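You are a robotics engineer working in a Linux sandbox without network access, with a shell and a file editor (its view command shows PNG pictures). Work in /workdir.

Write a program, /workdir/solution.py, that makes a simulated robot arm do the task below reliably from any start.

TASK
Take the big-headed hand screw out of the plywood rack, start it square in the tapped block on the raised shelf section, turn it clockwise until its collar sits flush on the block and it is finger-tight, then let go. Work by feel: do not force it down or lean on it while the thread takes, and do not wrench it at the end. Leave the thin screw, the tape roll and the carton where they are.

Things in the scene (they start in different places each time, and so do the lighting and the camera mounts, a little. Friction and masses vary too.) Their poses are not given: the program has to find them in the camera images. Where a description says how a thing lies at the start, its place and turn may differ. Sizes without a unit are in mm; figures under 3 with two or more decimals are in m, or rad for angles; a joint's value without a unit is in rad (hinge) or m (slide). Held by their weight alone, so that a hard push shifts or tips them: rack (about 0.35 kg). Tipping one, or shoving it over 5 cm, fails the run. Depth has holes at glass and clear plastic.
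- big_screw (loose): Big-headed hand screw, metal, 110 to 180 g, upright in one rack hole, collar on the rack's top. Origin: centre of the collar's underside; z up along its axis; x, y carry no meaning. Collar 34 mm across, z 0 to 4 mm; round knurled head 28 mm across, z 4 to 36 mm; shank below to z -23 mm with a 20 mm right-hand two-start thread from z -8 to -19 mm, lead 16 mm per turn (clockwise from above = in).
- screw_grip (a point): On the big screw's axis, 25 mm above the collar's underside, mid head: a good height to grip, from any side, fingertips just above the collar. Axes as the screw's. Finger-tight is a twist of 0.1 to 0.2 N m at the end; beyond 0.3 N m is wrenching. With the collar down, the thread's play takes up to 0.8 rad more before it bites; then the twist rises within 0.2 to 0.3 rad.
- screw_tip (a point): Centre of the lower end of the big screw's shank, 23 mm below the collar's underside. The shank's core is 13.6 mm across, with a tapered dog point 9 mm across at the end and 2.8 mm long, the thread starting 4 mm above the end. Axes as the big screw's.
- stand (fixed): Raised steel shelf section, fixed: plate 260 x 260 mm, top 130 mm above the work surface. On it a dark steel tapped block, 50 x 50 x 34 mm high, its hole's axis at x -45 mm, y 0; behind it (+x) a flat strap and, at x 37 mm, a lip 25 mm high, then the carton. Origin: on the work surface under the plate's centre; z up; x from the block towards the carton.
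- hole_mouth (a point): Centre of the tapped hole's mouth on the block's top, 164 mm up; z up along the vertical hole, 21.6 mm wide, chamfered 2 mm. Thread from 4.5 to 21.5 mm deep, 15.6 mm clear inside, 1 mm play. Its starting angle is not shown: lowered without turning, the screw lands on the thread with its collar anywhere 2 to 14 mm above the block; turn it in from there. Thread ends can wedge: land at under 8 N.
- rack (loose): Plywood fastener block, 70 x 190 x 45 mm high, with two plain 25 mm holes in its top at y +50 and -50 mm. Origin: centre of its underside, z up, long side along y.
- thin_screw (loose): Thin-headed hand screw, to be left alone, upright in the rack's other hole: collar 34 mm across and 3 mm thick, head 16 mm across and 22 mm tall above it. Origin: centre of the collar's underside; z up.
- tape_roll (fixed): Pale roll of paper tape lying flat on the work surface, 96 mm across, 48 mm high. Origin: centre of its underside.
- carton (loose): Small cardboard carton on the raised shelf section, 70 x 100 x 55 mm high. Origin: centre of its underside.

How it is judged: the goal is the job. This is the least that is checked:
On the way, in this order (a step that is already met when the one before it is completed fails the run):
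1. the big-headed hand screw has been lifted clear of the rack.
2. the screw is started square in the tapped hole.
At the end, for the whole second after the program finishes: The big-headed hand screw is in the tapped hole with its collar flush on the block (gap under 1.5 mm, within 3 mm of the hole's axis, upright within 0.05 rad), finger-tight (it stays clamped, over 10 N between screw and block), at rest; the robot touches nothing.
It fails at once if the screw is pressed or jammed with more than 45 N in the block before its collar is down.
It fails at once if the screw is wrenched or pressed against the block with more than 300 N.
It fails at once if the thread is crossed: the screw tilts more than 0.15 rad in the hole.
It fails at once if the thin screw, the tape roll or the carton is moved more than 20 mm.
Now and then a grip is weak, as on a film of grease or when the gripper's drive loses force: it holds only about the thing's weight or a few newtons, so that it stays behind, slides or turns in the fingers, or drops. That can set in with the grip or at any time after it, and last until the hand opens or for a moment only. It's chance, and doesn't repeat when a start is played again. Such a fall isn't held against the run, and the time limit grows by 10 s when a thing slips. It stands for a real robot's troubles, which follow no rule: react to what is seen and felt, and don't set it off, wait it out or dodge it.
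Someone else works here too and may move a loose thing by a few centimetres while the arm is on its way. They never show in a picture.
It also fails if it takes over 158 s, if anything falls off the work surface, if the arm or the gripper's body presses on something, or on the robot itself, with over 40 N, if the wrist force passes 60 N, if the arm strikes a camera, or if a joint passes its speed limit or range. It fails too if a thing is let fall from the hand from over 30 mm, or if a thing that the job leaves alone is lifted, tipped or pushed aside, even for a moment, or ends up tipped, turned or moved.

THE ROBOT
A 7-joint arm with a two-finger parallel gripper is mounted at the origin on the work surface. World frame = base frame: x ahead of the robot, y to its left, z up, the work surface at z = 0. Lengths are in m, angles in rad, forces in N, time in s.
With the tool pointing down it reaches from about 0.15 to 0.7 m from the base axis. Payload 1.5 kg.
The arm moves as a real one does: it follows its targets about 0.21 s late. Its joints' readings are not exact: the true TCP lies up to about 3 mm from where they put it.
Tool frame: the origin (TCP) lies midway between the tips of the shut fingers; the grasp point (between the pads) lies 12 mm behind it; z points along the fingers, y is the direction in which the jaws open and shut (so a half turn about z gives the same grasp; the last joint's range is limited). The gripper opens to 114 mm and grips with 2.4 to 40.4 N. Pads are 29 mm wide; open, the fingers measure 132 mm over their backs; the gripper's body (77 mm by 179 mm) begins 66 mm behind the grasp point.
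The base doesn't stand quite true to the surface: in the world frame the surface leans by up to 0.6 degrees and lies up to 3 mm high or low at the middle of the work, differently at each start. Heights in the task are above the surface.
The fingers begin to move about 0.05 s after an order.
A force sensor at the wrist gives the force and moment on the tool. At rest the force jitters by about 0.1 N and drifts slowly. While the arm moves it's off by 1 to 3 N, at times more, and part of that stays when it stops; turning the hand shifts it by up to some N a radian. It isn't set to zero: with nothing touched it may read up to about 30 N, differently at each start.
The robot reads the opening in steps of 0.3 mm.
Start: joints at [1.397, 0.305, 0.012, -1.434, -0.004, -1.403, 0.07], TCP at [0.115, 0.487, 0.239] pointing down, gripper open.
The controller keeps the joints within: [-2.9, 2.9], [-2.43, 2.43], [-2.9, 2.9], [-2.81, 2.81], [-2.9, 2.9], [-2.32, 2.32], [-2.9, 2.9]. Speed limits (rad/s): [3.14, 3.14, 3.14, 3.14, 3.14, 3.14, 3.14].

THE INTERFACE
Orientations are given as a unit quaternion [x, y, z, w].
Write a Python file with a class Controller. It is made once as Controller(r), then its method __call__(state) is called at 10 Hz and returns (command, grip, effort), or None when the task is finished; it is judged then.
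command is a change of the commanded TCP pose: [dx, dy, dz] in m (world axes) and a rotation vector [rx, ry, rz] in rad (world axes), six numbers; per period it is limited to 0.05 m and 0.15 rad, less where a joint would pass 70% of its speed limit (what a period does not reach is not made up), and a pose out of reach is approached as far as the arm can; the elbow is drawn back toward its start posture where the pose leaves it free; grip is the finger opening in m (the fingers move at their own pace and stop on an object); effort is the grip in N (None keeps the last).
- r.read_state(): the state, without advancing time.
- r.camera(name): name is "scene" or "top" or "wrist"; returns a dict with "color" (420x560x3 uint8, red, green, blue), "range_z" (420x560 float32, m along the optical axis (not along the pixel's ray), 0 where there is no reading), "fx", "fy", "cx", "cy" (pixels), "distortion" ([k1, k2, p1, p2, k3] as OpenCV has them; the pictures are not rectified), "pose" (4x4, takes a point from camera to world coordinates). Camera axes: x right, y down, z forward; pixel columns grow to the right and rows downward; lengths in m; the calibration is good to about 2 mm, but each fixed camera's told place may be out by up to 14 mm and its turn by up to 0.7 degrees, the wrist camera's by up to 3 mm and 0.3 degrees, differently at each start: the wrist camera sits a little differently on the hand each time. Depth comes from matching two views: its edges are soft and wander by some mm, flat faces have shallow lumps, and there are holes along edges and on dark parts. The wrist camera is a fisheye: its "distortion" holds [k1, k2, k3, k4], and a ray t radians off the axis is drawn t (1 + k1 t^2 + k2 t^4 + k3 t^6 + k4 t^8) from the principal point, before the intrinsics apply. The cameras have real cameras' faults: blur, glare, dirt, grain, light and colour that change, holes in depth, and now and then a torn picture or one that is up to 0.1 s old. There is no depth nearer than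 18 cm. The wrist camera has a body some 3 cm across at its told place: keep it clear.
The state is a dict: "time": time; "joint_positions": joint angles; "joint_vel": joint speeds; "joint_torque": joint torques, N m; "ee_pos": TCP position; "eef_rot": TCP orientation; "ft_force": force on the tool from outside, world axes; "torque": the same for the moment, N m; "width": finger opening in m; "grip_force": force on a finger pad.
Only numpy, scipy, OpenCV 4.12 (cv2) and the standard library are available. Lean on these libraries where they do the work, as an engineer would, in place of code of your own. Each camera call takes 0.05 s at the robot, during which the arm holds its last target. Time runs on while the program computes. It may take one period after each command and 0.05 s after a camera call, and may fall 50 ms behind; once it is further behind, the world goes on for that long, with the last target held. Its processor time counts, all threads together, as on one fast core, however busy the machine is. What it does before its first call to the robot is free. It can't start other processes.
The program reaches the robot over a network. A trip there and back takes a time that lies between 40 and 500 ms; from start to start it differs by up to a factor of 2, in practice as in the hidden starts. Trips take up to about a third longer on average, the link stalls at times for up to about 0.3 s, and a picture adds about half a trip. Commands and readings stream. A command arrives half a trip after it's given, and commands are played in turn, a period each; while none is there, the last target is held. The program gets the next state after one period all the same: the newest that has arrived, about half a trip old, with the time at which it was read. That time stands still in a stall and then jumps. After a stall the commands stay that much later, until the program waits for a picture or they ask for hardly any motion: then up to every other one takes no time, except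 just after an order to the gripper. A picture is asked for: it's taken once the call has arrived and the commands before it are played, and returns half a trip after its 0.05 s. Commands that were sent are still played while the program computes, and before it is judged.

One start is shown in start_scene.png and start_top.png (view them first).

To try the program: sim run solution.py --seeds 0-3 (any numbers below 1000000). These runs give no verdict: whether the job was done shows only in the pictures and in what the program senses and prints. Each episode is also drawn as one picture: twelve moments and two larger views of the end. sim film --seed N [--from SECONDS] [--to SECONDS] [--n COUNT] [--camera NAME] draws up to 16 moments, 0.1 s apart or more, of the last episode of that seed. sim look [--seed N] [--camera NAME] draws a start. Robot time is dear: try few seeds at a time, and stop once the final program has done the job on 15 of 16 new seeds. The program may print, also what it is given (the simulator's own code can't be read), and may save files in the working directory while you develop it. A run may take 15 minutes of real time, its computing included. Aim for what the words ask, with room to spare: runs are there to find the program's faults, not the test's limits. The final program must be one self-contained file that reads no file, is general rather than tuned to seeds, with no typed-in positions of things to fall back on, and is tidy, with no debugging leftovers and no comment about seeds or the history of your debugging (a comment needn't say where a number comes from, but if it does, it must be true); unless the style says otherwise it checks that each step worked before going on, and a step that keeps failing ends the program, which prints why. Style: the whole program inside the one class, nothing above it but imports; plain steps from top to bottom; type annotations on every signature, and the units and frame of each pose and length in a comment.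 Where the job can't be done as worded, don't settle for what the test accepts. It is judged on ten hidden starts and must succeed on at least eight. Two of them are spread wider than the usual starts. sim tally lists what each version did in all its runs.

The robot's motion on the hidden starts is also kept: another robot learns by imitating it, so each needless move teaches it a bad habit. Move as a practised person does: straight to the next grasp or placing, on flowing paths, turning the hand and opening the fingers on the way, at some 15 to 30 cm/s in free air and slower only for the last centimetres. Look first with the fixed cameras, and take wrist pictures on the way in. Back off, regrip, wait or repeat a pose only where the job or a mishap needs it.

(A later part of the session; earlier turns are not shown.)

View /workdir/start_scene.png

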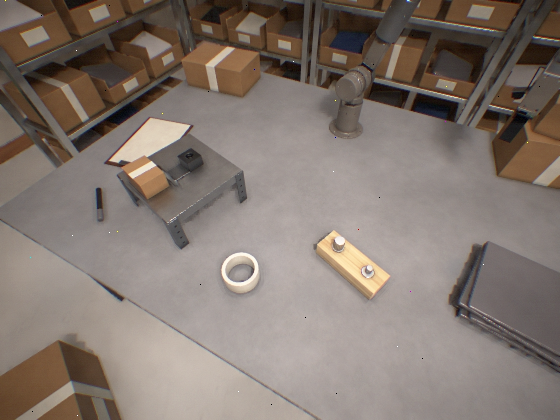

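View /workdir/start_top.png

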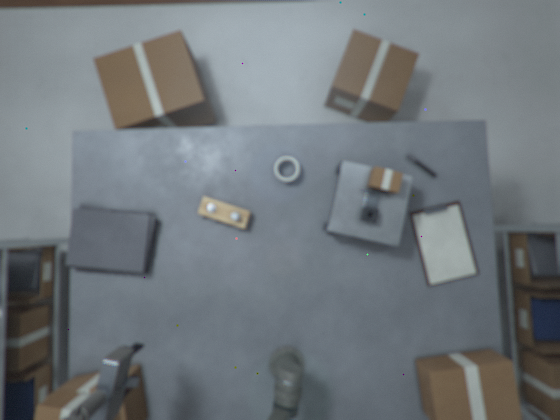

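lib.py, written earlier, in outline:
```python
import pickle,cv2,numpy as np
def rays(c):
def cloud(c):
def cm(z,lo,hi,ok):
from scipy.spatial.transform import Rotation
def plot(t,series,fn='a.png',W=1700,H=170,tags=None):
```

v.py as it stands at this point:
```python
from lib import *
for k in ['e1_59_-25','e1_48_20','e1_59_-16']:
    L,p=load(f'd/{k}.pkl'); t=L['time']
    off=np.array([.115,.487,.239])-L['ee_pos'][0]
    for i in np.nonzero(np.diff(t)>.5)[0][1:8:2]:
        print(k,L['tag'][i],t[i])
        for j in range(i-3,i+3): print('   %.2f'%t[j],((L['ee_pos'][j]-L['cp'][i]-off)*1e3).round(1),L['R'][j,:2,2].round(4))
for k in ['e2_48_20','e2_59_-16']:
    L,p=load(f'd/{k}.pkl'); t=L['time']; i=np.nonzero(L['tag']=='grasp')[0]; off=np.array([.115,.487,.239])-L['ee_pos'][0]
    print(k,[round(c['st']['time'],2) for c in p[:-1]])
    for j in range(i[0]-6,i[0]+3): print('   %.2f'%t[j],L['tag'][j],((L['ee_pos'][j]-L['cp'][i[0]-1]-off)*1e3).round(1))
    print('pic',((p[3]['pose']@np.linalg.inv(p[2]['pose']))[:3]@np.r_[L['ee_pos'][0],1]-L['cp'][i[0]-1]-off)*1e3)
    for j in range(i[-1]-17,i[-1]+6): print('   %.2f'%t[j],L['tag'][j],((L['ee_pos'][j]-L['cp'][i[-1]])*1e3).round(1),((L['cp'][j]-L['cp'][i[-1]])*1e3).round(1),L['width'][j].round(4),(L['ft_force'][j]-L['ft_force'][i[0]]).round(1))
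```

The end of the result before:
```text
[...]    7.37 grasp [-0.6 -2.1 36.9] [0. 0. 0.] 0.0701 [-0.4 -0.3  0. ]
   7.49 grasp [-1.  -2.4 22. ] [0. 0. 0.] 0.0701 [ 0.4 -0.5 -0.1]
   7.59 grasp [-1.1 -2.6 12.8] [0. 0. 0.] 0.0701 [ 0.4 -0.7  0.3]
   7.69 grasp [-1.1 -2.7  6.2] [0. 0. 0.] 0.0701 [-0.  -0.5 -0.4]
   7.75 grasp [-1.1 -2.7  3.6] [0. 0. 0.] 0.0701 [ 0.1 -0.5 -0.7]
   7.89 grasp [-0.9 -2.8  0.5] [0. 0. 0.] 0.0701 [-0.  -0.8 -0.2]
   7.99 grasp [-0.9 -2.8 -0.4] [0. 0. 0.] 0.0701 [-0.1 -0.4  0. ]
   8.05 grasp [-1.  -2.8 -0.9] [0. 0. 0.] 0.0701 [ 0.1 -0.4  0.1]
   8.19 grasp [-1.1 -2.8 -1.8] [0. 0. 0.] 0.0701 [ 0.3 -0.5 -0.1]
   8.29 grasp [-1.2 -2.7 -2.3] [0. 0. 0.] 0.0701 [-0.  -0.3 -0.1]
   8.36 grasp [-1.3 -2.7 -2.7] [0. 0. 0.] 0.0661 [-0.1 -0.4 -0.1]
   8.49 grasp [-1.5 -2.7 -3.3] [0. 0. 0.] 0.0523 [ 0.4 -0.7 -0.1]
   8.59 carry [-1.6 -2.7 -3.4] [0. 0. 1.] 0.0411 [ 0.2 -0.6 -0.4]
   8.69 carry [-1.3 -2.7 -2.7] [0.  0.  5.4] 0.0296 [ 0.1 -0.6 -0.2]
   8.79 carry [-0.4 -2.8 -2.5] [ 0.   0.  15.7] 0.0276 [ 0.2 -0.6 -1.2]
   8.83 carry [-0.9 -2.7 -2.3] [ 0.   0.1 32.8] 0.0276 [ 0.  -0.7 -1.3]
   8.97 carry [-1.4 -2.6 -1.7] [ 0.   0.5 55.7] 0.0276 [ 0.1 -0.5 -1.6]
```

```bash
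cd /workdir; cat > v.py <<'E'
from lib import *
ims=[]
for k,w in [('48_20',[-0.0607,-0.1619,-0.0487]),('59_-16',[-0.0036,-0.0192,-0.0727])]:
    L,p=load(f'd/e2_{k}.pkl'); t=L['time']; y=L['yaw']; A=np.c_[y*0+1,np.cos(y),np.sin(y)]
    r=L['torque'][:,2]-A@w; print(p[-1]['bias'][5:],w)
    plot(t,{'tz':np.clip(r,-.04,.04),'tzf':r,'yaw':y},'a.png',tags=list(L['tag']),H=250); ims.append(cv2.imread('a.png'))
cv2.imwrite('a.png',np.vstack(ims))
E
python3 v.py
```

View /workdir/a.png

```text
[-0.0009 -0.1514 -0.109 ] [-0.0607, -0.1619, -0.0487]
[ 0.0144 -0.0101 -0.0921] [-0.0036, -0.0192, -0.0727]
```

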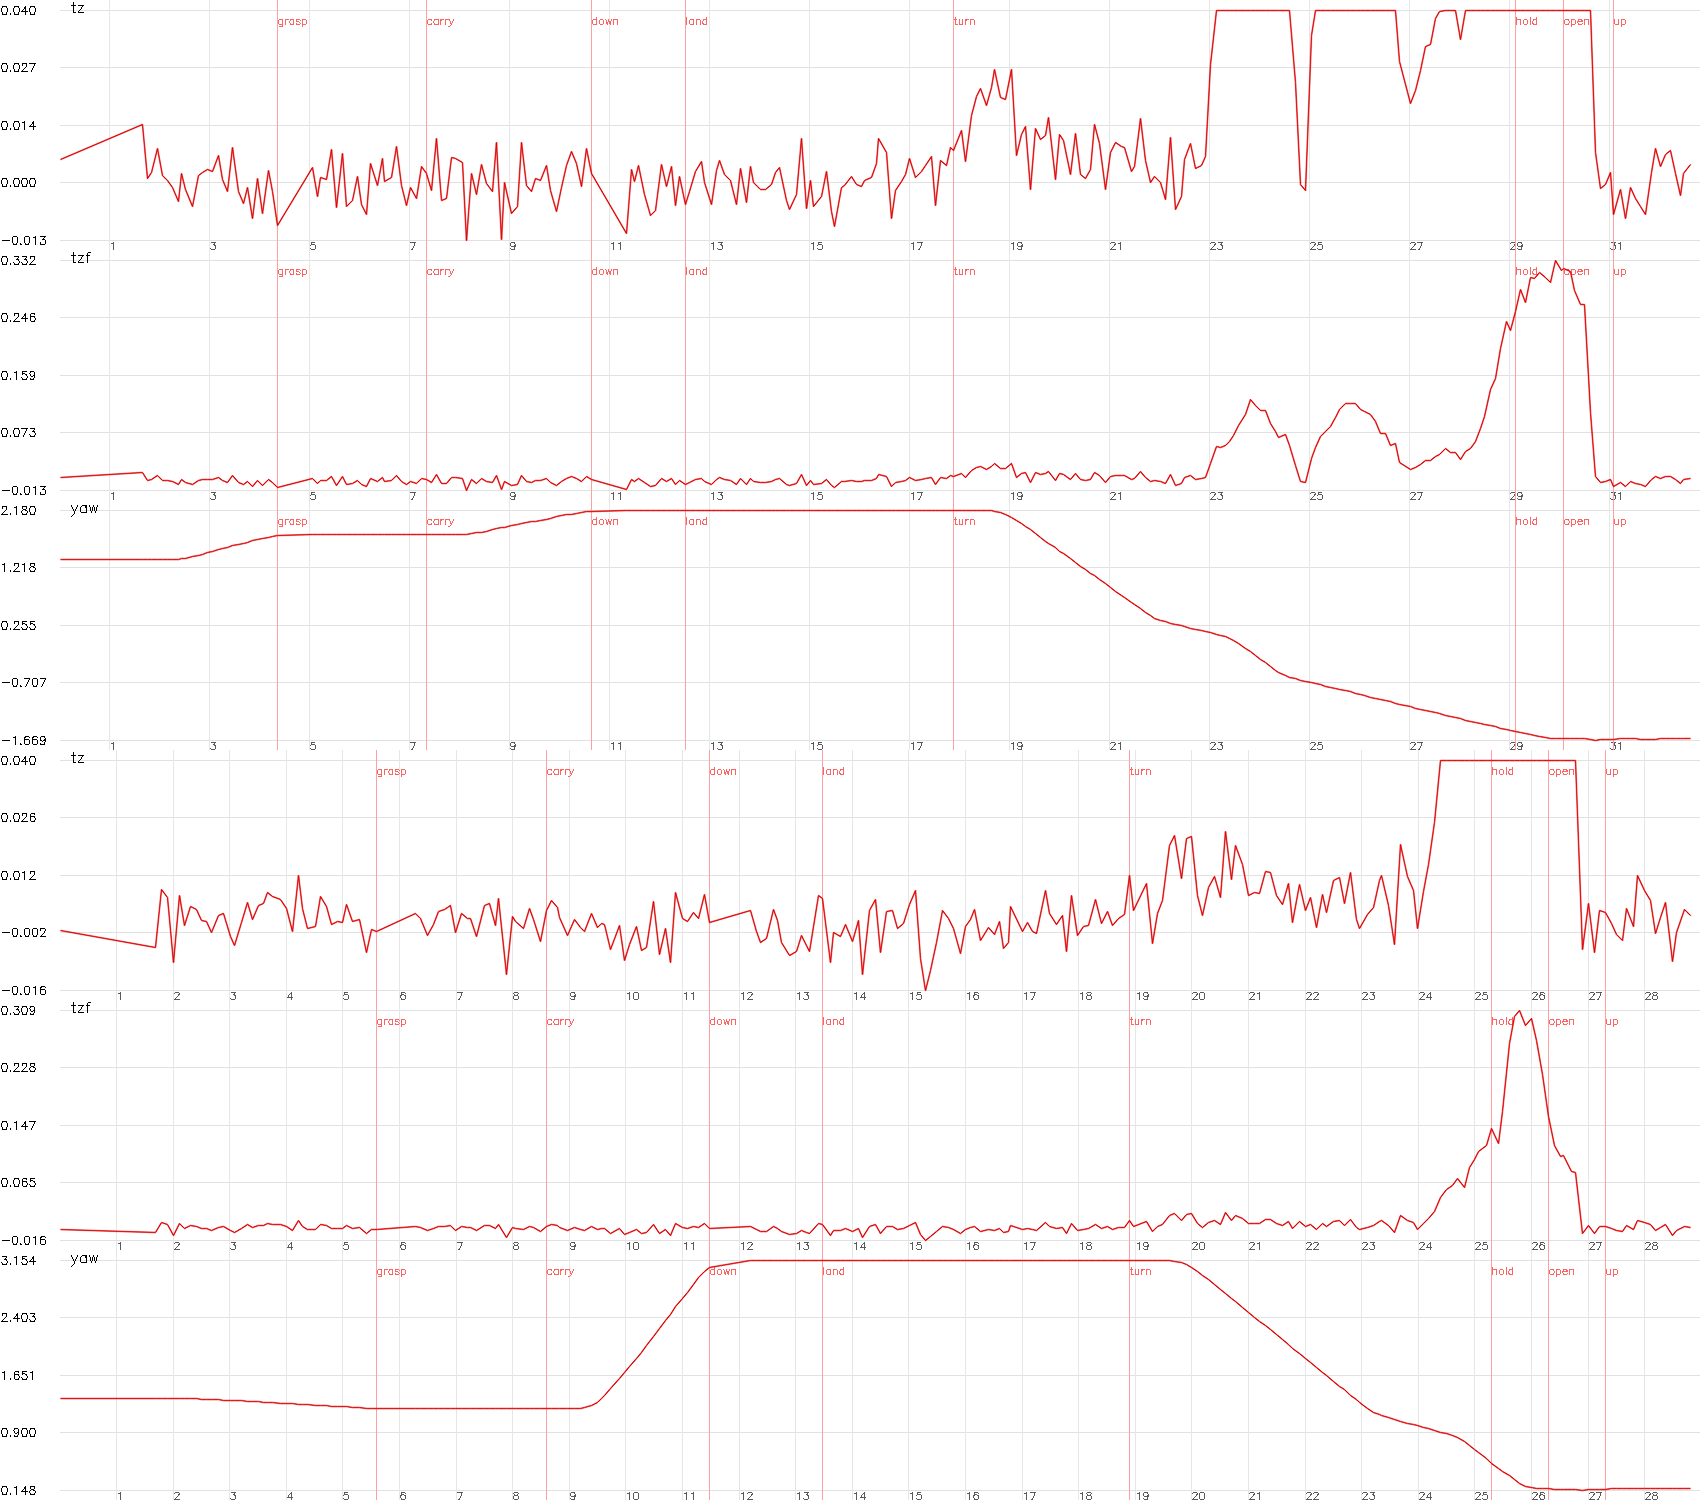

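```bash
cd /workdir; cat > solution.py <<'E'
from typing import Any, Callable, Generator, Iterator, Optional

import cv2
import numpy as np
from scipy.interpolate import BPoly
from scipy.optimize import least_squares
from scipy.spatial.transform import Rotation
from scipy.special import expit


class Controller:
    """Takes the big hand screw from the rack and turns it finger-tight into the tapped block.

    Lengths are in m, angles in rad, forces in N and twists in N m. Positions are in the world
    frame unless marked "tool". The yaw is the heading of the tool's x axis (the camera's side)
    with the fingers pointing down. Each step is a generator that yields one command per period.
    """

    Steps = Generator[np.ndarray, None, Any]
    UP = np.array([0.0, 0.0, 1.0])

    # Heights above the work surface, m.
    RACK_TOP = 0.045
    BLOCK_TOP = 0.164
    RACK_VIEW = 0.125       # TCP, for the picture of the screw
    BLOCK_VIEW = 0.235      # TCP, for the picture of the block
    TRAVEL = 0.25           # TCP, keeps the carried screw above the carton

    # The screw, m; heights are above the collar's underside.
    HEAD_RADIUS = 0.014
    COLLAR_RADIUS = 0.017
    HEAD_TOP = 0.036
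    HOLD = 0.015            # TCP when gripping
    THREAD_GAP = 0.0155     # the threads cannot meet with the collar higher over the block
    LEAD = 0.016 / (2 * np.pi)  # m per rad

    # The hand.
    OPEN = 0.075            # m, for reaching round the head
    AJAR = 0.048            # m, for letting go at the block
    FIRM = 20.0             # N, for carrying
    LIGHT = 5.0             # N, for running in: the fingers slide before the thread is forced
    SWING = 2.72            # rad of yaw either side of the arm's heading
    TIGHT = 0.165           # N m

    def __init__(self, r: Any) -> None:
        self.r = r
        self.steps = self.job()
        self.state: dict = {}
        self.opening, self.effort = self.OPEN, self.FIRM
        self.pos, self.yaw = np.zeros(3), 0.0   # commanded TCP, world
        self.lean = np.zeros(3)                 # rotation vector owed to point down, world
        self.mount = np.eye(4)                  # wrist camera as told, tool
        self.mount_error = np.zeros(2)          # xy shift of what it sees, tool
        self.hole = np.zeros(3)                 # hole's mouth, world
        self.stand_yaw = 0.0
        self.offset = 0.0                       # held screw's axis along x, tool
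        self.hang = self.HOLD                   # held collar's underside along z, tool
        self.bias_normal = np.diag([1e-6] * 6 + [1e-3] * 2)  # normal equations of the sensor's bias
        self.bias_sum = np.zeros(8)
        self.free_fz: list[float] = []          # vertical readings with nothing touched

    def __call__(self, state: dict) -> Optional[tuple[np.ndarray, float, float]]:
        self.state = state
        try:
            return next(self.steps), self.opening, self.effort
        except StopIteration:
            return None
        except RuntimeError as why:
            print(f"Stopped: {why}")
            return None

    # ------------------------------------------------------------------ the job

    def job(self) -> Steps:
        self.calibrate_wrist_camera()
        screw = self.survey()
        for _ in range(4):
            screw = yield from self.pick(screw)
            if (yield from self.carry()) and (yield from self.start_in_hole()):
                break
            print("The screw slipped from the fingers; fetching it again.")
        else:
            raise RuntimeError("the screw keeps slipping from the fingers")
        yield from self.screw_home()

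    def survey(self) -> np.ndarray:
        """Finds the block with the fixed cameras and returns the screw's xy (world, to ~2 cm)."""
        for _ in range(3):
            maps = [self.levelled(self.cloud(self.r.camera(name))) for name in ("top", "scene")]
            stands = [s for s in map(self.find_stand, maps) if s is not None]
            screws = [s for s in map(self.find_rack, maps) if s is not None]
            if stands and screws:
                self.hole = np.r_[np.mean([xy for xy, _ in stands], axis=0), self.BLOCK_TOP]
                self.stand_yaw = stands[0][1]
                surest = max(screws, key=lambda s: s[1])[0]
                return np.mean([xy for xy, _ in screws if np.linalg.norm(xy - surest) < 0.06], axis=0)
        raise RuntimeError("the fixed cameras do not show both the rack and the stand")

    def pick(self, guess: np.ndarray) -> Steps:
        """Grips the head of the screw that stands near guess (xy, world) and returns its xy."""
        # The gripper's narrow side faces the stand, as far as that is on the way to the first yaw.
        dx, dy = self.hole[:2] - guess
        yaw = np.clip(np.arctan2(dy, dx) % np.pi, *sorted((self.yaw, self.first_yaw())))
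        yaw = np.clip(yaw, *self.yaw_range(guess))
        self.opening, self.effort = self.OPEN, self.FIRM
        via = [np.r_[guess, max(self.pos[2], self.RACK_VIEW)]] * 2
        for attempt in range(4):
            view = np.r_[guess - 0.01 * attempt * self.heading(yaw), self.RACK_VIEW + 0.015 * attempt]
            yield from self.travel(via + [view], yaw)
            via = []
            points, eye, _ = yield from self.look()
            head = self.find_head(points, eye, guess, self.RACK_TOP)
            if head is None:
                continue
            guess = head[:2]
            if (yield from self.grip_head(head, yaw)):
                return guess
        raise RuntimeError("cannot find and grip the big screw in the rack")

    def grip_head(self, head: np.ndarray, yaw: float) -> Steps:
        """Comes down round the head (centre of its top, world) and closes; True if it is held."""
        above = np.r_[head[:2], self.pos[2] - 0.01]
        goal = head - (self.HEAD_TOP - self.HOLD) * self.UP
        rest = self.state["ft_force"][2]
        for command in self.travel([above, head + 0.01 * self.UP, goal], yaw, speed=0.12):
            if self.state["ft_force"][2] - rest > 10.0:
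                return False
            yield command
        yield from self.pause(1)
        self.offset, self.hang = 0.0, self.HOLD
        return (yield from self.close())

    def carry(self) -> Steps:
        """Lifts the screw straight out and swings it over the block; False if it is lost."""
        yaw = self.first_yaw()
        top = np.r_[self.pos[:2], self.TRAVEL]
        view = np.r_[self.hole[:2] - 0.025 * self.heading(yaw), self.BLOCK_VIEW]
        self.free_fz = []
        for command in self.travel([top, top, view], yaw):
            if not self.holding():
                return False
            yield command
        return True

    def start_in_hole(self) -> Steps:
        """Sights the hole and lands the screw on the thread; False if the screw is lost."""
        for attempt in range(4):
            if attempt:
                self.effort = self.FIRM
                view = np.r_[self.hole[:2] - (0.025 + 0.007 * attempt) * self.heading(self.yaw), self.TRAVEL]
                yield from self.travel([np.r_[self.pos[:2], self.TRAVEL]] * 2 + [view], self.yaw)
            points, eye, tool = yield from self.look()
            if not self.holding():
                return False
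            if self.sight_hole(points, eye, tool) and (yield from self.land()):
                return True
        raise RuntimeError("cannot get the screw into the tapped hole")

    def land(self) -> Steps:
        """Lowers the screw without turning until it rests on the thread; True if it got there."""
        seat = self.hole[2] + self.hang
        xy = self.hole[:2] - self.offset * self.heading(self.yaw)
        self.free_fz = []
        yield from self.travel([np.r_[xy, seat + 0.04], np.r_[xy, seat + 0.027]], self.yaw, speed=0.1)
        yield from self.pause(2)
        for tick in range(120):
            if not self.holding():
                return False
            if tick < 5:
                self.learn_bias()
            else:
                self.effort = self.LIGHT
            force, _ = self.feel()
            gap = self.gap()
            if gap < self.THREAD_GAP and force[2] > 1.0 or gap < -0.002:
                yield self.step(0.001 * self.UP)
                return True
            if gap > self.THREAD_GAP and tick > 60:
                break
            sink = 0.0007 if self.pos[2] - seat > self.THREAD_GAP + 0.001 else 0.00028
            yield self.step(np.r_[self.centre(force) * (tick > 2), -sink * np.clip(1 - force[2] / 3, -1, 1)])
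        return False

    def screw_home(self) -> Steps:
        """Turns the screw in, taking a new grip where needed, until it is seen flush and felt tight."""
        jams = 0
        for _ in range(8):
            outcome, peak = yield from self.turn_in()
            if outcome == "jammed" and jams < 2:
                jams += 1
                print("The thread catches; easing it back.")
                yield from self.ease_back()
                continue
            self.opening = self.AJAR
            yield from self.pause(3)
            if outcome == "wrist at its limit":
                head = self.hole + (max(self.gap(), 0.0) + self.HEAD_TOP) * self.UP
                yield from self.travel([np.r_[head[:2], self.pos[2]]], self.yaw_for(head))
                self.offset, self.effort = 0.0, self.LIGHT
                yield from self.close()
                continue
            head, gap = yield from self.inspect()
            twist = np.mean([(self.reading(s) - self.bias(s))[3] for s in peak])
            if outcome == "tight" and gap < 0.001 and twist > 0.12:
                print(f"Done: collar gap {1000 * gap:.1f} mm, final twist {twist:.3f} N m.")
                return
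            print(f"Taking a new grip ({outcome}: gap {1000 * gap:.1f} mm, twist {twist:.3f} N m).")
            yield from self.travel([self.pos], self.yaw_for(head))
            self.effort = self.LIGHT
            yield from self.grip_head(head, self.yaw)
        raise RuntimeError("the screw will not come flush and finger-tight")

    def turn_in(self) -> Steps:
        """One clockwise stroke. Returns how it ended and the last few states.

        The light grip slips at about the least finger-tight twist. Once the thread bites, the
        squeeze grows until the twist is reached, so the late readings cannot lead to wrenching.
        """
        self.effort = self.LIGHT
        last_yaw = self.yaw_range(self.hole)[0]
        states, feels = [], []
        rate = idle = 0.0   # rad per period; rad turned at seat height
        biting = 0          # periods
        for _ in range(400):
            force, twist = self.feel()
            if -0.5 < force[2] < 5.0 and abs(twist) < 0.03:
                self.learn_twist_bias(0.008)
            states = states[-2:] + [self.state]
            # Pushing or pulling on the screw adds friction that is not tightness.
            feels = feels[-2:] + [(twist, twist - 0.008 * abs(force[2]))]
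            twist, bite = np.mean(feels, axis=0)
            gap = self.gap()
            biting = biting + 1 if bite > 0.04 else 0
            if biting > 3 and gap > 0.005:
                return "jammed", states
            if twist > self.TIGHT and bite > 0.12:
                return "tight", states
            if not self.holding() or self.effort > 18.0 or (idle > 2.4 and not biting):
                return "slipping", states
            if self.yaw < last_yaw:
                return "wrist at its limit", states
            if biting > 4:
                self.effort += 6.0 * max(self.TIGHT + 0.02 - twist, 0.0)
            rate = min(rate + 0.02, 0.025 if biting else 0.05 if gap < 0.001 else 0.075)
            idle += rate * (gap < 0.001)
            sink = self.LEAD * rate * np.clip(gap / 0.002, 0, 1) * (not biting)
            sink += 0.00003 * ((1.0 if biting else 2.5) - force[2])
            if gap < -0.004:
                sink = min(sink, 0.0)
            orbit = self.offset * (self.heading(self.yaw) - self.heading(self.yaw - rate))
            yield self.step(np.r_[self.centre(force) + orbit, -sink], -rate)
        return "slipping", states

    def ease_back(self) -> Steps:
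        """Turns a little anticlockwise, rising with the thread, to free wedged thread ends."""
        turn = min(0.6, max(self.first_yaw() + 0.1 - self.yaw, 0.0))
        self.effort = 2 * self.LIGHT
        yield from self.travel([self.pos + self.LEAD * turn * self.UP], self.yaw + turn)
        yield from self.pause(5)

    def inspect(self) -> Steps:
        """Rises clear of the head; returns the centre of its top (world) and the collar's gap (m)."""
        for attempt in range(3):
            rise = self.hole[2] + max(self.gap(), 0.0) * (not attempt) + 0.062 + 0.015 * attempt
            yield from self.travel([np.r_[self.pos[:2], rise]], self.yaw, speed=0.15, learn=False)
            points, eye, _ = yield from self.look()
            self.learn_twist_bias(0.0, weight=20.0)
            near = np.linalg.norm(points[:, :2] - self.hole[:2], axis=1)
            block = points[(near > 0.02) & (near < 0.03) & (abs(points[:, 2] - self.hole[2]) < 0.004), 2]
            top = points[(near < 0.011) & (points[:, 2] > self.hole[2] + 0.03), 2]
            if len(block) > 30 and len(top) > 20:
                head = self.locate(points, eye, np.median(top), self.disc(self.HEAD_RADIUS), self.hole[:2], 0.006)
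                if head is not None:
                    return head, head[2] - self.HEAD_TOP - np.median(block)
        raise RuntimeError("cannot see the screw in the block")

    # ------------------------------------------------------------------ moving

    def step(self, move: np.ndarray, turn: float = 0.0) -> np.ndarray:
        """One period's command: move in m (world) and turn in rad about the vertical."""
        self.pos, self.yaw = self.pos + move, self.yaw + turn
        lean, self.lean = self.lean, np.zeros(3)
        return np.r_[move, lean + turn * self.UP]

    def travel(self, points: list[np.ndarray], yaw: float, speed: float = 0.28, learn: bool = True) -> Steps:
        """Follows the Bezier curve from here by points (world) at speed (m/s), turning to yaw."""
        curve = BPoly(np.array([self.pos, *points])[:, None], [0, 1])(np.linspace(0, 1, 200))
        along = np.r_[0, np.cumsum(np.linalg.norm(np.diff(curve, axis=0), axis=1))]
        turn = yaw - self.yaw
        if along[-1] < 1e-4 and abs(turn) < 1e-3:
            return
        periods = int(np.ceil(10 * max(along[-1] / speed, abs(turn) / 1.3)))
        shares = np.convolve(np.ones(periods), np.hanning(8)[1:-1])
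        shares /= shares.sum()
        for share, done in zip(shares, np.cumsum(shares)):
            if learn and self.pos[2] > self.RACK_VIEW and not (self.holding() and self.state["ee_pos"][2] < 0.11):
                self.learn_bias()
            target = np.array([np.interp(done * along[-1], along, axis) for axis in curve.T])
            yield self.step(target - self.pos, share * turn)

    def pause(self, periods: int) -> Steps:
        for _ in range(periods):
            yield self.step(np.zeros(3))

    def close(self) -> Steps:
        """Shuts the fingers; True once they press on something as wide as the head."""
        self.opening = 0.0
        for _ in range(25):
            yield self.step(np.zeros(3))
            if self.holding() and self.state["grip_force"] > 0.5 * self.effort:
                return True
            if self.state["width"] < 0.02:
                break
        self.opening = self.OPEN
        yield from self.pause(4)
        return False

    def centre(self, force: np.ndarray) -> np.ndarray:
        """This period's xy move (world) that keeps the screw on the hole's axis and yields to force."""
        axis = self.state["ee_pos"][:2] + self.offset * self.heading(self.yaw_of(self.state))
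        push = force[:2] - np.clip(force[:2], -0.7, 0.7)
        return 0.08 * (self.hole[:2] - axis) + 0.00005 * push

    def yaw_range(self, place: np.ndarray) -> tuple[float, float]:
        """The least and greatest yaw that the last joint allows with the TCP at place (world)."""
        arm = np.arctan2(place[1], place[0])
        return arm - self.SWING, arm + self.SWING

    def first_yaw(self) -> float:
        """The yaw that leaves the longest clockwise stroke at the hole."""
        return self.yaw_range(self.hole)[1]

    def yaw_for(self, head: np.ndarray) -> float:
        """A yaw, as near as may be, that leaves stroke enough for a head whose top is here (world)."""
        needed = max(head[2] - self.HEAD_TOP - self.hole[2], 0.0) / self.LEAD + 2.2
        return min(max(self.yaw, self.yaw_range(self.hole)[0] + needed), self.first_yaw())

    @staticmethod
    def heading(yaw: float) -> np.ndarray:
        return np.array([np.cos(yaw), np.sin(yaw)])

    @staticmethod
    def yaw_of(state: dict) -> float:
        x_axis = Rotation.from_quat(state["eef_rot"]).apply([1.0, 0.0, 0.0])
        return np.arctan2(x_axis[1], x_axis[0])

    # ------------------------------------------------------------------ feeling

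    def holding(self) -> bool:
        return 0.023 < self.state["width"] < 0.031

    def gap(self) -> float:
        """Height of the held collar over the block, m."""
        return self.state["ee_pos"][2] - self.hang - self.hole[2]

    def feel(self) -> tuple[np.ndarray, float]:
        """Force on the screw (world) and the twist that resists turning it clockwise."""
        felt = self.reading(self.state) - self.bias(self.state)
        return felt[:3], felt[3]

    @staticmethod
    def reading(state: dict) -> np.ndarray:
        return np.r_[state["ft_force"], state["torque"][2]]

    def bias_terms(self, state: dict) -> np.ndarray:
        """The sensor's bias is a constant plus a part that turns with the hand: rows fx, fy, fz, twist."""
        c, s = self.heading(self.yaw_of(state))
        terms = np.zeros((4, 8))
        terms[:2, :4] = [[1, 0, c, -s], [0, 1, s, c]]
        terms[3, 5:] = 1, c, s
        return terms

    def bias(self, state: dict) -> np.ndarray:
        bias = self.bias_terms(state) @ np.linalg.solve(self.bias_normal, self.bias_sum)
        bias[2] = np.median(self.free_fz[-12:])
        return bias

    def learn_bias(self) -> None:
        """Takes the present reading as one with nothing touched."""
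        terms = self.bias_terms(self.state)
        self.bias_normal += terms.T @ terms
        self.bias_sum += terms.T @ self.reading(self.state)
        self.free_fz.append(self.state["ft_force"][2])

    def learn_twist_bias(self, twist: float, weight: float = 0.5) -> None:
        """Takes the present reading as one with this true twist."""
        terms = self.bias_terms(self.state)[3]
        self.bias_normal += weight * np.outer(terms, terms)
        self.bias_sum += weight * terms * (self.state["torque"][2] - twist)

    # ------------------------------------------------------------------ seeing

    def calibrate_wrist_camera(self) -> None:
        """Measures how the camera sits from the outline of the open fingertips in its depth picture."""
        self.pos, self.yaw = np.array(self.state["ee_pos"]), self.yaw_of(self.state)
        tool = np.eye(4)
        tool[:3, :3], tool[:3, 3] = Rotation.from_quat(self.state["eef_rot"]).as_matrix(), self.pos
        pad = self.state["width"] / 2
        for _ in range(3):
            picture = self.r.camera("wrist")
            self.mount = np.linalg.inv(tool) @ picture["pose"]
            points = (self.cloud(picture) - self.pos) @ tool[:3, :3]
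            x, y = self.crossing(points[points[:, 2] > 0.03], self.mount[:3, 3], 0.0).T  # tool
            keep = (abs(x) < 0.025) & (abs(y) < pad + 0.015)
            x, y = x[keep], y[keep]
            across = np.r_[np.arange(-0.002, 0.005, 0.001) + pad, np.arange(-0.011, -0.004, 0.001) - pad]
            front = [x[(abs(y - at) < 0.0008) & (x > 0)].min(initial=1.0) for at in across]
            inner = [y[(abs(x - at) < 0.0006) & (y > -pad - 0.008)].min(initial=1.0)
                     for at in np.arange(-0.012, 0.008, 0.001)]
            # The nearest readings lie 14.9 mm ahead of a pad's middle and 1.7 mm inside its face.
            self.mount_error = np.array([np.median(front) - 0.0149, np.median(inner) + pad - 0.0017])
            if np.linalg.norm(self.mount_error) < 0.006:
                return
        raise RuntimeError("the wrist camera does not show the fingertips")

    def look(self) -> Steps:
        """Takes a wrist picture; returns its points, the camera's place and the tool's pose (all world)."""
        yield from self.pause(3)
        picture = self.r.camera("wrist")
        tool = picture["pose"] @ np.linalg.inv(self.mount)
        shift = tool[:3, :2] @ self.mount_error
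        self.state = self.r.read_state()
        self.pos = np.array(self.state["ee_pos"])
        self.yaw += (self.yaw_of(self.state) - self.yaw + np.pi) % (2 * np.pi) - np.pi
        lean = np.cross(self.UP, tool[:3, 2])
        if np.linalg.norm(lean) > 0.02:
            self.lean = lean
        return self.cloud(picture) - shift, picture["pose"][:3, 3] - shift, tool

    def find_stand(self, points: np.ndarray) -> Optional[tuple[np.ndarray, float]]:
        """The hole's xy and the stand's yaw (world) in a levelled cloud."""
        for centre, yaw in self.rectangles(points, 0.118, 0.2, 0.26, 0.26):
            near = points[np.linalg.norm(points[:, :2] - centre, axis=1) < 0.08]
            for turned in yaw + np.arange(4) * np.pi / 2:
                hole = centre - 0.045 * self.heading(turned)
                heights = near[np.linalg.norm(near[:, :2] - hole, axis=1) < 0.025, 2]
                if len(heights) > 20 and np.mean(abs(heights - self.BLOCK_TOP) < 0.01) > 0.5:
                    return hole, turned
        return None

    def find_rack(self, points: np.ndarray) -> Optional[tuple[np.ndarray, float]]:
        """The xy (world) of the rack's bulkier screw in a levelled cloud, and by how much it is (m)."""
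        for centre, yaw in self.rectangles(points, 0.033, 0.1, 0.19, 0.07):
            holes = [centre + side * self.heading(yaw) for side in (0.05, -0.05)]
            heights = [points[np.linalg.norm(points[:, :2] - hole, axis=1) < 0.02, 2] for hole in holes]
            bulk = [h.mean() if len(h) else self.RACK_TOP + 0.015 for h in heights]
            return holes[int(np.argmax(bulk))], abs(bulk[0] - bulk[1])
        return None

    def find_head(self, points: np.ndarray, eye: np.ndarray, guess: np.ndarray,
                  base: float) -> Optional[np.ndarray]:
        """Centre of the big head's top (world), standing near guess (xy) on a face about base high."""
        near = points[np.linalg.norm(points[:, :2] - guess, axis=1) < 0.08, 2]
        face = near[abs(near - base) < 0.014]
        if len(face) < 100:
            return None
        return self.locate(points, eye, np.median(face) + self.HEAD_TOP, self.disc(self.HEAD_RADIUS), guess, 0.14)

    def sight_hole(self, points: np.ndarray, eye: np.ndarray, tool: np.ndarray) -> bool:
        """Measures the hole, and where the screw sits in the fingers, in one wrist picture."""
        near = points[np.linalg.norm(points[:, :2] - self.hole[:2], axis=1) < 0.05, 2]
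        face = near[abs(near - self.BLOCK_TOP) < 0.012]
        if len(face) < 100:
            return False
        c, s = self.heading(self.stand_yaw)

        def block(xy: np.ndarray) -> np.ndarray:
            square = abs(xy @ np.array([[c, -s], [s, c]])).max(axis=-1) - 0.025
            return np.maximum(square, 0.0122 - np.linalg.norm(xy, axis=-1))

        hole = self.locate(points, eye, np.median(face), block, self.hole[:2], 0.04)
        if hole is None:
            return False
        self.hole = hole

        # Of the held screw only the collar's near rim is far enough away to have depth.
        tcp = tool[:3, 3]
        rim = points[(np.linalg.norm(points[:, :2] - tcp[:2], axis=1) < 0.026) & (points[:, 2] > tcp[2] - 0.04), 2]
        if len(rim) > 40:
            collar = self.locate(points, eye, np.median(rim), self.disc(self.COLLAR_RADIUS), tcp[:2], 0.008)
            if collar is not None:
                self.offset, aside, depth = (collar - tcp) @ tool[:3, :3]
                self.hang = depth + 0.003
                self.hole[:2] -= aside * tool[:2, 1]  # the jaws centre the screw, so this is the camera's error
        return True

    def locate(self, points: np.ndarray, eye: np.ndarray, height: float,
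               outline: Callable[[np.ndarray], np.ndarray], guess: np.ndarray, reach: float) -> Optional[np.ndarray]:
        """Centre (world) of a level face at this height within reach of guess (xy), or None.

        outline gives the signed distance (m) from the face's edge. Readings at its height must lie
        inside it, and rays from eye that went on below it outside; holes in depth count for nothing.
        """
        cell, margin = 0.002, 22
        half = int(reach / cell) + margin
        top = points[abs(points[:, 2] - height) < 0.003]
        clear = self.crossing(points[points[:, 2] < height - 0.006], eye, height)
        edges = (np.arange(-half, half + 2) - 0.5) * cell
        votes = sum(sign * np.histogram2d(*(xy - guess).T, bins=len(edges) - 1, range=[edges[[0, -1]]] * 2)[0]
                    for sign, xy in ((1, top[:, :2]), (-1, clear[abs(clear - guess).max(axis=1) < edges[-1]])))
        distance = outline(cell * np.moveaxis(np.mgrid[-margin:margin + 1, -margin:margin + 1], 0, -1))
        kernel = np.where(distance < 0, 1.0, -0.5 * (distance < 0.006))
        score = cv2.filter2D(votes, -1, kernel)[margin:-margin, margin:-margin]
        start = guess + cell * (np.array(np.unravel_index(score.argmax(), score.shape)) - (half - margin))

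        top = top[outline(top[:, :2] - start) < 0.006]
        clear = clear[abs(clear - start).max(axis=1) < margin * cell]
        clear = clear[outline(clear - start) < 0.006]
        if len(top) < 30:
            return None

        def misfit(shift_mm: np.ndarray) -> np.ndarray:
            centre = start + shift_mm / 1000
            return expit(np.r_[outline(top[:, :2] - centre), -outline(clear - centre)] / 0.0006)

        fit = least_squares(misfit, np.zeros(2), max_nfev=20)
        if np.sum(fit.fun > 0.9) > 0.1 * len(top):
            return None
        return np.r_[start + fit.x / 1000, np.median(top[:, 2])]

    @staticmethod
    def disc(radius: float) -> Callable[[np.ndarray], np.ndarray]:
        return lambda xy: np.linalg.norm(xy, axis=-1) - radius

    @staticmethod
    def crossing(points: np.ndarray, eye: np.ndarray, height: float) -> np.ndarray:
        """The xy at which the rays from eye to points cross z = height, in the frame they share."""
        return eye[:2] + (points[:, :2] - eye[:2]) * ((height - eye[2]) / (points[:, 2:] - eye[2]))

    @staticmethod
    def rectangles(points: np.ndarray, low: float, high: float, length: float,
                   width: float) -> Iterator[tuple[np.ndarray, float]]:
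        """Centre and long side's yaw (world) of each patch between two heights that has about this size."""
        xy = points[(points[:, 2] > low) & (points[:, 2] < high), :2]
        cells = tuple(((xy + 0.9) / 0.005).astype(int).T)
        mask = np.zeros((361, 361), np.uint8)
        mask[cells] = 1
        for operation in (cv2.MORPH_CLOSE, cv2.MORPH_OPEN):
            mask = cv2.morphologyEx(mask, operation, np.ones((3, 3), np.uint8))
        labels = cv2.connectedComponents(mask)[1][cells]
        for label in np.flatnonzero(np.bincount(labels, minlength=1)[1:] > 100) + 1:
            centre, (a, b), angle = cv2.minAreaRect(xy[labels == label].astype(np.float32))
            if abs(max(a, b) - length) < 0.035 and abs(min(a, b) - width) < 0.03:
                yield np.array(centre), np.radians(angle + 90 * (a < b))

    @staticmethod
    def levelled(points: np.ndarray) -> np.ndarray:
        """The points (world) within 0.9 m of the base's axis, with z made the height over the work surface."""
        points = points[np.hypot(points[:, 0], points[:, 1]) < 0.9]
        table = points[(points[:, 0] > 0) & (abs(points[:, 2]) < 0.05)][::7]
        terms = np.c_[table[:, :2], np.ones(len(table))]
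        keep = np.ones(len(table), bool)
        for tolerance in (0.02, 0.012, 0.008, 0.008):
            plane = np.linalg.lstsq(terms[keep], table[keep, 2], rcond=None)[0]
            keep = abs(terms @ plane - table[:, 2]) < tolerance
        points[:, 2] -= points[:, :2] @ plane[:2] + plane[2]
        return points

    @staticmethod
    def cloud(picture: dict) -> np.ndarray:
        """A picture's depth readings as points (world)."""
        rows, columns = np.nonzero(picture["range_z"] > 0)
        if not len(rows):
            return np.zeros((0, 3))
        matrix = np.array([[picture["fx"], 0, picture["cx"]], [0, picture["fy"], picture["cy"]], [0, 0, 1]])
        distortion = np.asarray(picture["distortion"], float)
        undistort = cv2.fisheye.undistortPoints if len(distortion) == 4 else cv2.undistortPoints
        rays = undistort(np.c_[columns, rows].astype(np.float32)[:, None], matrix, distortion)[:, 0]
        depth = picture["range_z"][rows, columns]
        return np.c_[rays * depth[:, None], depth] @ picture["pose"][:3, :3].T + picture["pose"][:3, 3]
E
cat > tail.py <<'E'

import pickle as _pk, os as _os
_C=Controller
class _R:
    def __init__(s,r): s.r=r; s.pics=[]
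    def read_state(s): return s.r.read_state()
    def camera(s,n):
        c=s.r.camera(n); s.pics.append(dict(c,name=n,st=s.r.read_state())); return c
class Controller(_C):
    def __init__(s,r):
        super().__init__(_R(r)); s.log=[]
    def locate(s,p,e,h,o,g,r):
        x=super().locate(p,e,h,o,g,r); print('loc t%.1f'%s.state['time'],r,None if x is None else (x.round(4),((x[:2]-g)*1e3).round(1))); return x
    def sight_hole(s,*a):
        x=super().sight_hole(*a); print('offset %.1f hang %.1f'%(s.offset*1e3,s.hang*1e3),'merr',(s.mount_error*1e3).round(1)); return x
    def __call__(s,st):
        try: o=super().__call__(st)
        except Exception:
            import traceback; print(traceback.format_exc()); o=None
        g=s.steps; tag=''
        while g is not None and getattr(g,'gi_frame',None) is not None:
            if g.gi_code.co_name not in('travel','pause'): tag=g.gi_code.co_name
            g=g.gi_yieldfrom
        f=np.r_[s.feel()[0],s.feel()[1]] if s.free_fz else np.zeros(4)
        s.log.append(dict(st,cp=s.pos.copy(),cy=s.yaw,tag=tag,eff=s.effort,feel=f,gap=s.gap(),cgap=s.pos[2]-s.hang-s.hole[2],hole=s.hole.copy(),off=s.offset))
        if o is None:
            k='%d_%d'%tuple(np.round(s.r.pics[1]['pose'][:2,3]*1e4)); _pk.dump(dict(log=s.log,pics=s.r.pics),open(f'd/r_{k}.pkl','wb'))
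            t=[l for l in s.log if l['tag']=='turn_in']
            print('key',k,'trip',round(s.r.pics[0]['st']['time'],2))
            if t: print('land gap %.1f end gap %.1f turned %.2f effort %.1f Fz %.1f..%.1f Fxy %.1f tz %.3f'%(t[0]['gap']*1e3,t[-1]['gap']*1e3,t[0]['cy']-t[-1]['cy'],t[-1]['eff'],min(l['feel'][2] for l in t),max(l['feel'][2] for l in t),max(np.hypot(*l['feel'][:2]) for l in t),max(l['feel'][3] for l in s.log[s.log.index(t[-1]) if 0 else -30:])))
        return o
E
cat > p.py <<'E'
from lib import *; import sys
ims=[]
for k in sys.argv[1:]:
    L,p=load(f'd/r_{k}.pkl'); i=np.nonzero(np.isin(L['tag'],['land']))[0][0]+8; s=slice(i,None); y=L['yaw']
    ax=L['ee_pos'][:,:2]+L['off'][:,None]*np.c_[np.cos(y),np.sin(y)]-L['hole'][:,:2]
    plot(L['time'][s],{k+' F':L['feel'][s,:3],'Tz':L['feel'][s,3],'gap':np.clip(np.c_[L['gap'],L['cgap']][s]*1e3,-9,20),'xy':ax[s]*1e3,'gf/yaw':np.c_[L['grip_force'],L['eff'],y*2][s]},'a.png',tags=list(L['tag'][s]),H=125); ims.append(cv2.imread('a.png'))
cv2.imwrite('a.png',np.vstack(ims))
E
cat > off.py <<'E'
from lib import *; from solution import Controller; import time
for k in ['e2_48_20','e2_59_-16']:
    L,p=load(f'd/{k}.pkl')
    class R:
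        def camera(s,n): return {'top':p[0],'scene':p[1],'wrist':p[2]}[n]
    c=Controller(R()); c.state={k:L[k][0] for k in L}
    t=time.time();c.calibrate_wrist_camera(); print(c.mount_error,time.time()-t);t=time.time(); g=c.survey(); print(g,c.hole,time.time()-t)
    def v(q):
        T=q['pose']@np.linalg.inv(c.mount); sh=T[:3,:2]@c.mount_error; return c.cloud(q)-sh,q['pose'][:3,3]-sh,T
    t=time.time();P,e,T=v(p[3]); print(c.find_head(P,e,g,.045),time.time()-t,c.find_head(P,e,g+[.04,.03],.045))
    t=time.time();print(c.sight_hole(*v(p[4])),c.hole,c.offset,c.hang,time.time()-t)
E
python3 off.py
```

```text
[-0.0017 -0.0028] 0.0135498046875
[0.4792 0.2037] [ 0.4748 -0.3026  0.164 ] 0.11647224426269531
[0.4852 0.1959 0.0791] 0.02621293067932129 [0.4852 0.1959 0.0791]
True [ 0.4796 -0.3117  0.1624] 0.0 0.015 0.02565741539001465
[-0.0022  0.0001] 0.008483648300170898
[ 0.5928 -0.157 ] [0.5795 0.2485 0.164 ] 0.10381722450256348
[ 0.5921 -0.1625  0.0769] 0.024138450622558594 [ 0.5921 -0.1625  0.0769]
True [0.5794 0.2434 0.1625] 0.0026074243381141943 0.010880592430037708 0.04237532615661621
```

```bash
cd /workdir; python3 - <<'E'
s=open('solution.py').read()
s=s.replace("self.travel([self.pos + self.LEAD * turn * self.UP], self.yaw + turn)","self.travel([self.pos + self.LEAD * turn * self.UP], self.yaw + turn, learn=False)")
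s=s.replace("""        self.free_fz = []
        for command in self.travel([top""","""        for command in self.travel([top""")
open('solution.py','w').write(s)
E
cat solution.py tail.py > dev.py; sim run dev.py --seeds 1-4 | grep -v drawn
```

```text
seed 1: ran (39.22 s, 0.06 s of it while the program computed)
  peaks (forces smoothed over 0.04 s; joint_speed as a share of its limit): {'wrist_N': 10.84, 'joint_speed': 0.39}
  printed:
    loc t4.9 0.14 (array([0.4852, 0.1958, 0.0792]), array([ 4.8, -8. ]))
    loc t10.8 0.04 (array([ 0.4795, -0.3117,  0.1623]), array([ 4.3, -8.4]))
    loc t10.8 0.008 (array([ 0.4872, -0.3228,  0.2251]), array([-1.4,  1.8]))
    offset 2.3 hang 13.0 merr [-1.7 -2.7]
    loc t37.8 0.006 (array([ 0.4793, -0.311 ,  0.1988]), array([-0.4,  0.6]))
    Done: collar gap 0.2 mm, final twist 0.173 N m.
    key 5358_142 trip 0.37
    land gap 9.2 end gap 3.0 turned 3.32 effort 12.3 Fz -9.1..8.8 Fxy 3.5 tz 0.195
seed 2: ran (37.13 s, 0.07 s of it while the program computed)
  peaks (forces smoothed over 0.04 s; joint_speed as a share of its limit): {'wrist_N': 11.08, 'joint_speed': 0.39}
  printed:
    loc t6.1 0.14 (array([ 0.5926, -0.1621,  0.0767]), array([-0. , -5.3]))
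    loc t11.6 0.04 (array([0.5792, 0.2435, 0.1625]), array([-0.5, -4.4]))
    loc t11.6 0.008 (array([0.6039, 0.2441, 0.226 ]), array([-0.6, -0.9]))
    offset 0.6 hang 12.7 merr [-2.2 -0. ]
    The thread catches; easing it back.
    loc t35.7 0.006 (array([0.5777, 0.2432, 0.1986]), array([-1.5, -1.2]))
    Done: collar gap -0.0 mm, final twist 0.172 N m.
    key 5414_176 trip 0.38
    land gap 15.4 end gap 3.8 turned 3.30 effort 11.1 Fz -6.8..10.8 Fxy 3.8 tz 0.239
seed 3: ran (36.9 s, 0.06 s of it while the program computed)
  peaks (forces smoothed over 0.04 s; joint_speed as a share of its limit): {'wrist_N': 16.15, 'joint_speed': 0.41}
  printed:
    loc t5.2 0.14 (array([0.5541, 0.1937, 0.0779]), array([0.7, 5.9]))
    loc t11.0 0.04 (array([ 0.3835, -0.1765,  0.1585]), array([0.8, 2.3]))
    loc t11.0 0.008 (array([ 0.3992, -0.1964,  0.2268]), array([-0.5, -0.2]))
    offset 0.2 hang 13.0 merr [-0.6 -0.9]
    loc t35.4 0.006 (array([ 0.3828, -0.1766,  0.1947]), array([-1.1, -0.5]))
    Done: collar gap 0.0 mm, final twist 0.167 N m.
    key 5430_66 trip 0.41
    land gap 10.5 end gap -1.9 turned 2.65 effort 9.5 Fz -13.9..8.0 Fxy 5.6 tz 0.172
seed 4: ran (45.06 s, 0.07 s of it while the program computed)
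  peaks (forces smoothed over 0.04 s; joint_speed as a share of its limit): {'wrist_N': 7.95, 'joint_speed': 0.37}
  printed:
    loc t7.4 0.14 (array([ 0.6731, -0.2003,  0.08  ]), array([ 9.8, -1.9]))
    The screw slipped from the fingers; fetching it again.
    loc t13.5 0.14 (array([ 0.6708, -0.2009,  0.0799]), array([-2.3, -0.6]))
    loc t19.9 0.04 (array([0.5424, 0.2478, 0.1632]), array([10.6, -2.1]))
    loc t19.9 0.008 (array([0.5573, 0.2477, 0.2246]), array([ 0. , -1.1]))
    offset 0.0 hang 13.6 merr [1.5 0.6]
    loc t43.5 0.006 (array([0.5423, 0.2505, 0.1993]), array([-0.1,  1.6]))
    Done: collar gap -0.0 mm, final twist 0.172 N m.
    key 5355_14 trip 0.6
    land gap 10.5 end gap 2.8 turned 4.70 effort 12.3 Fz -1.6..8.5 Fxy 6.0 tz 0.184
4 run
```

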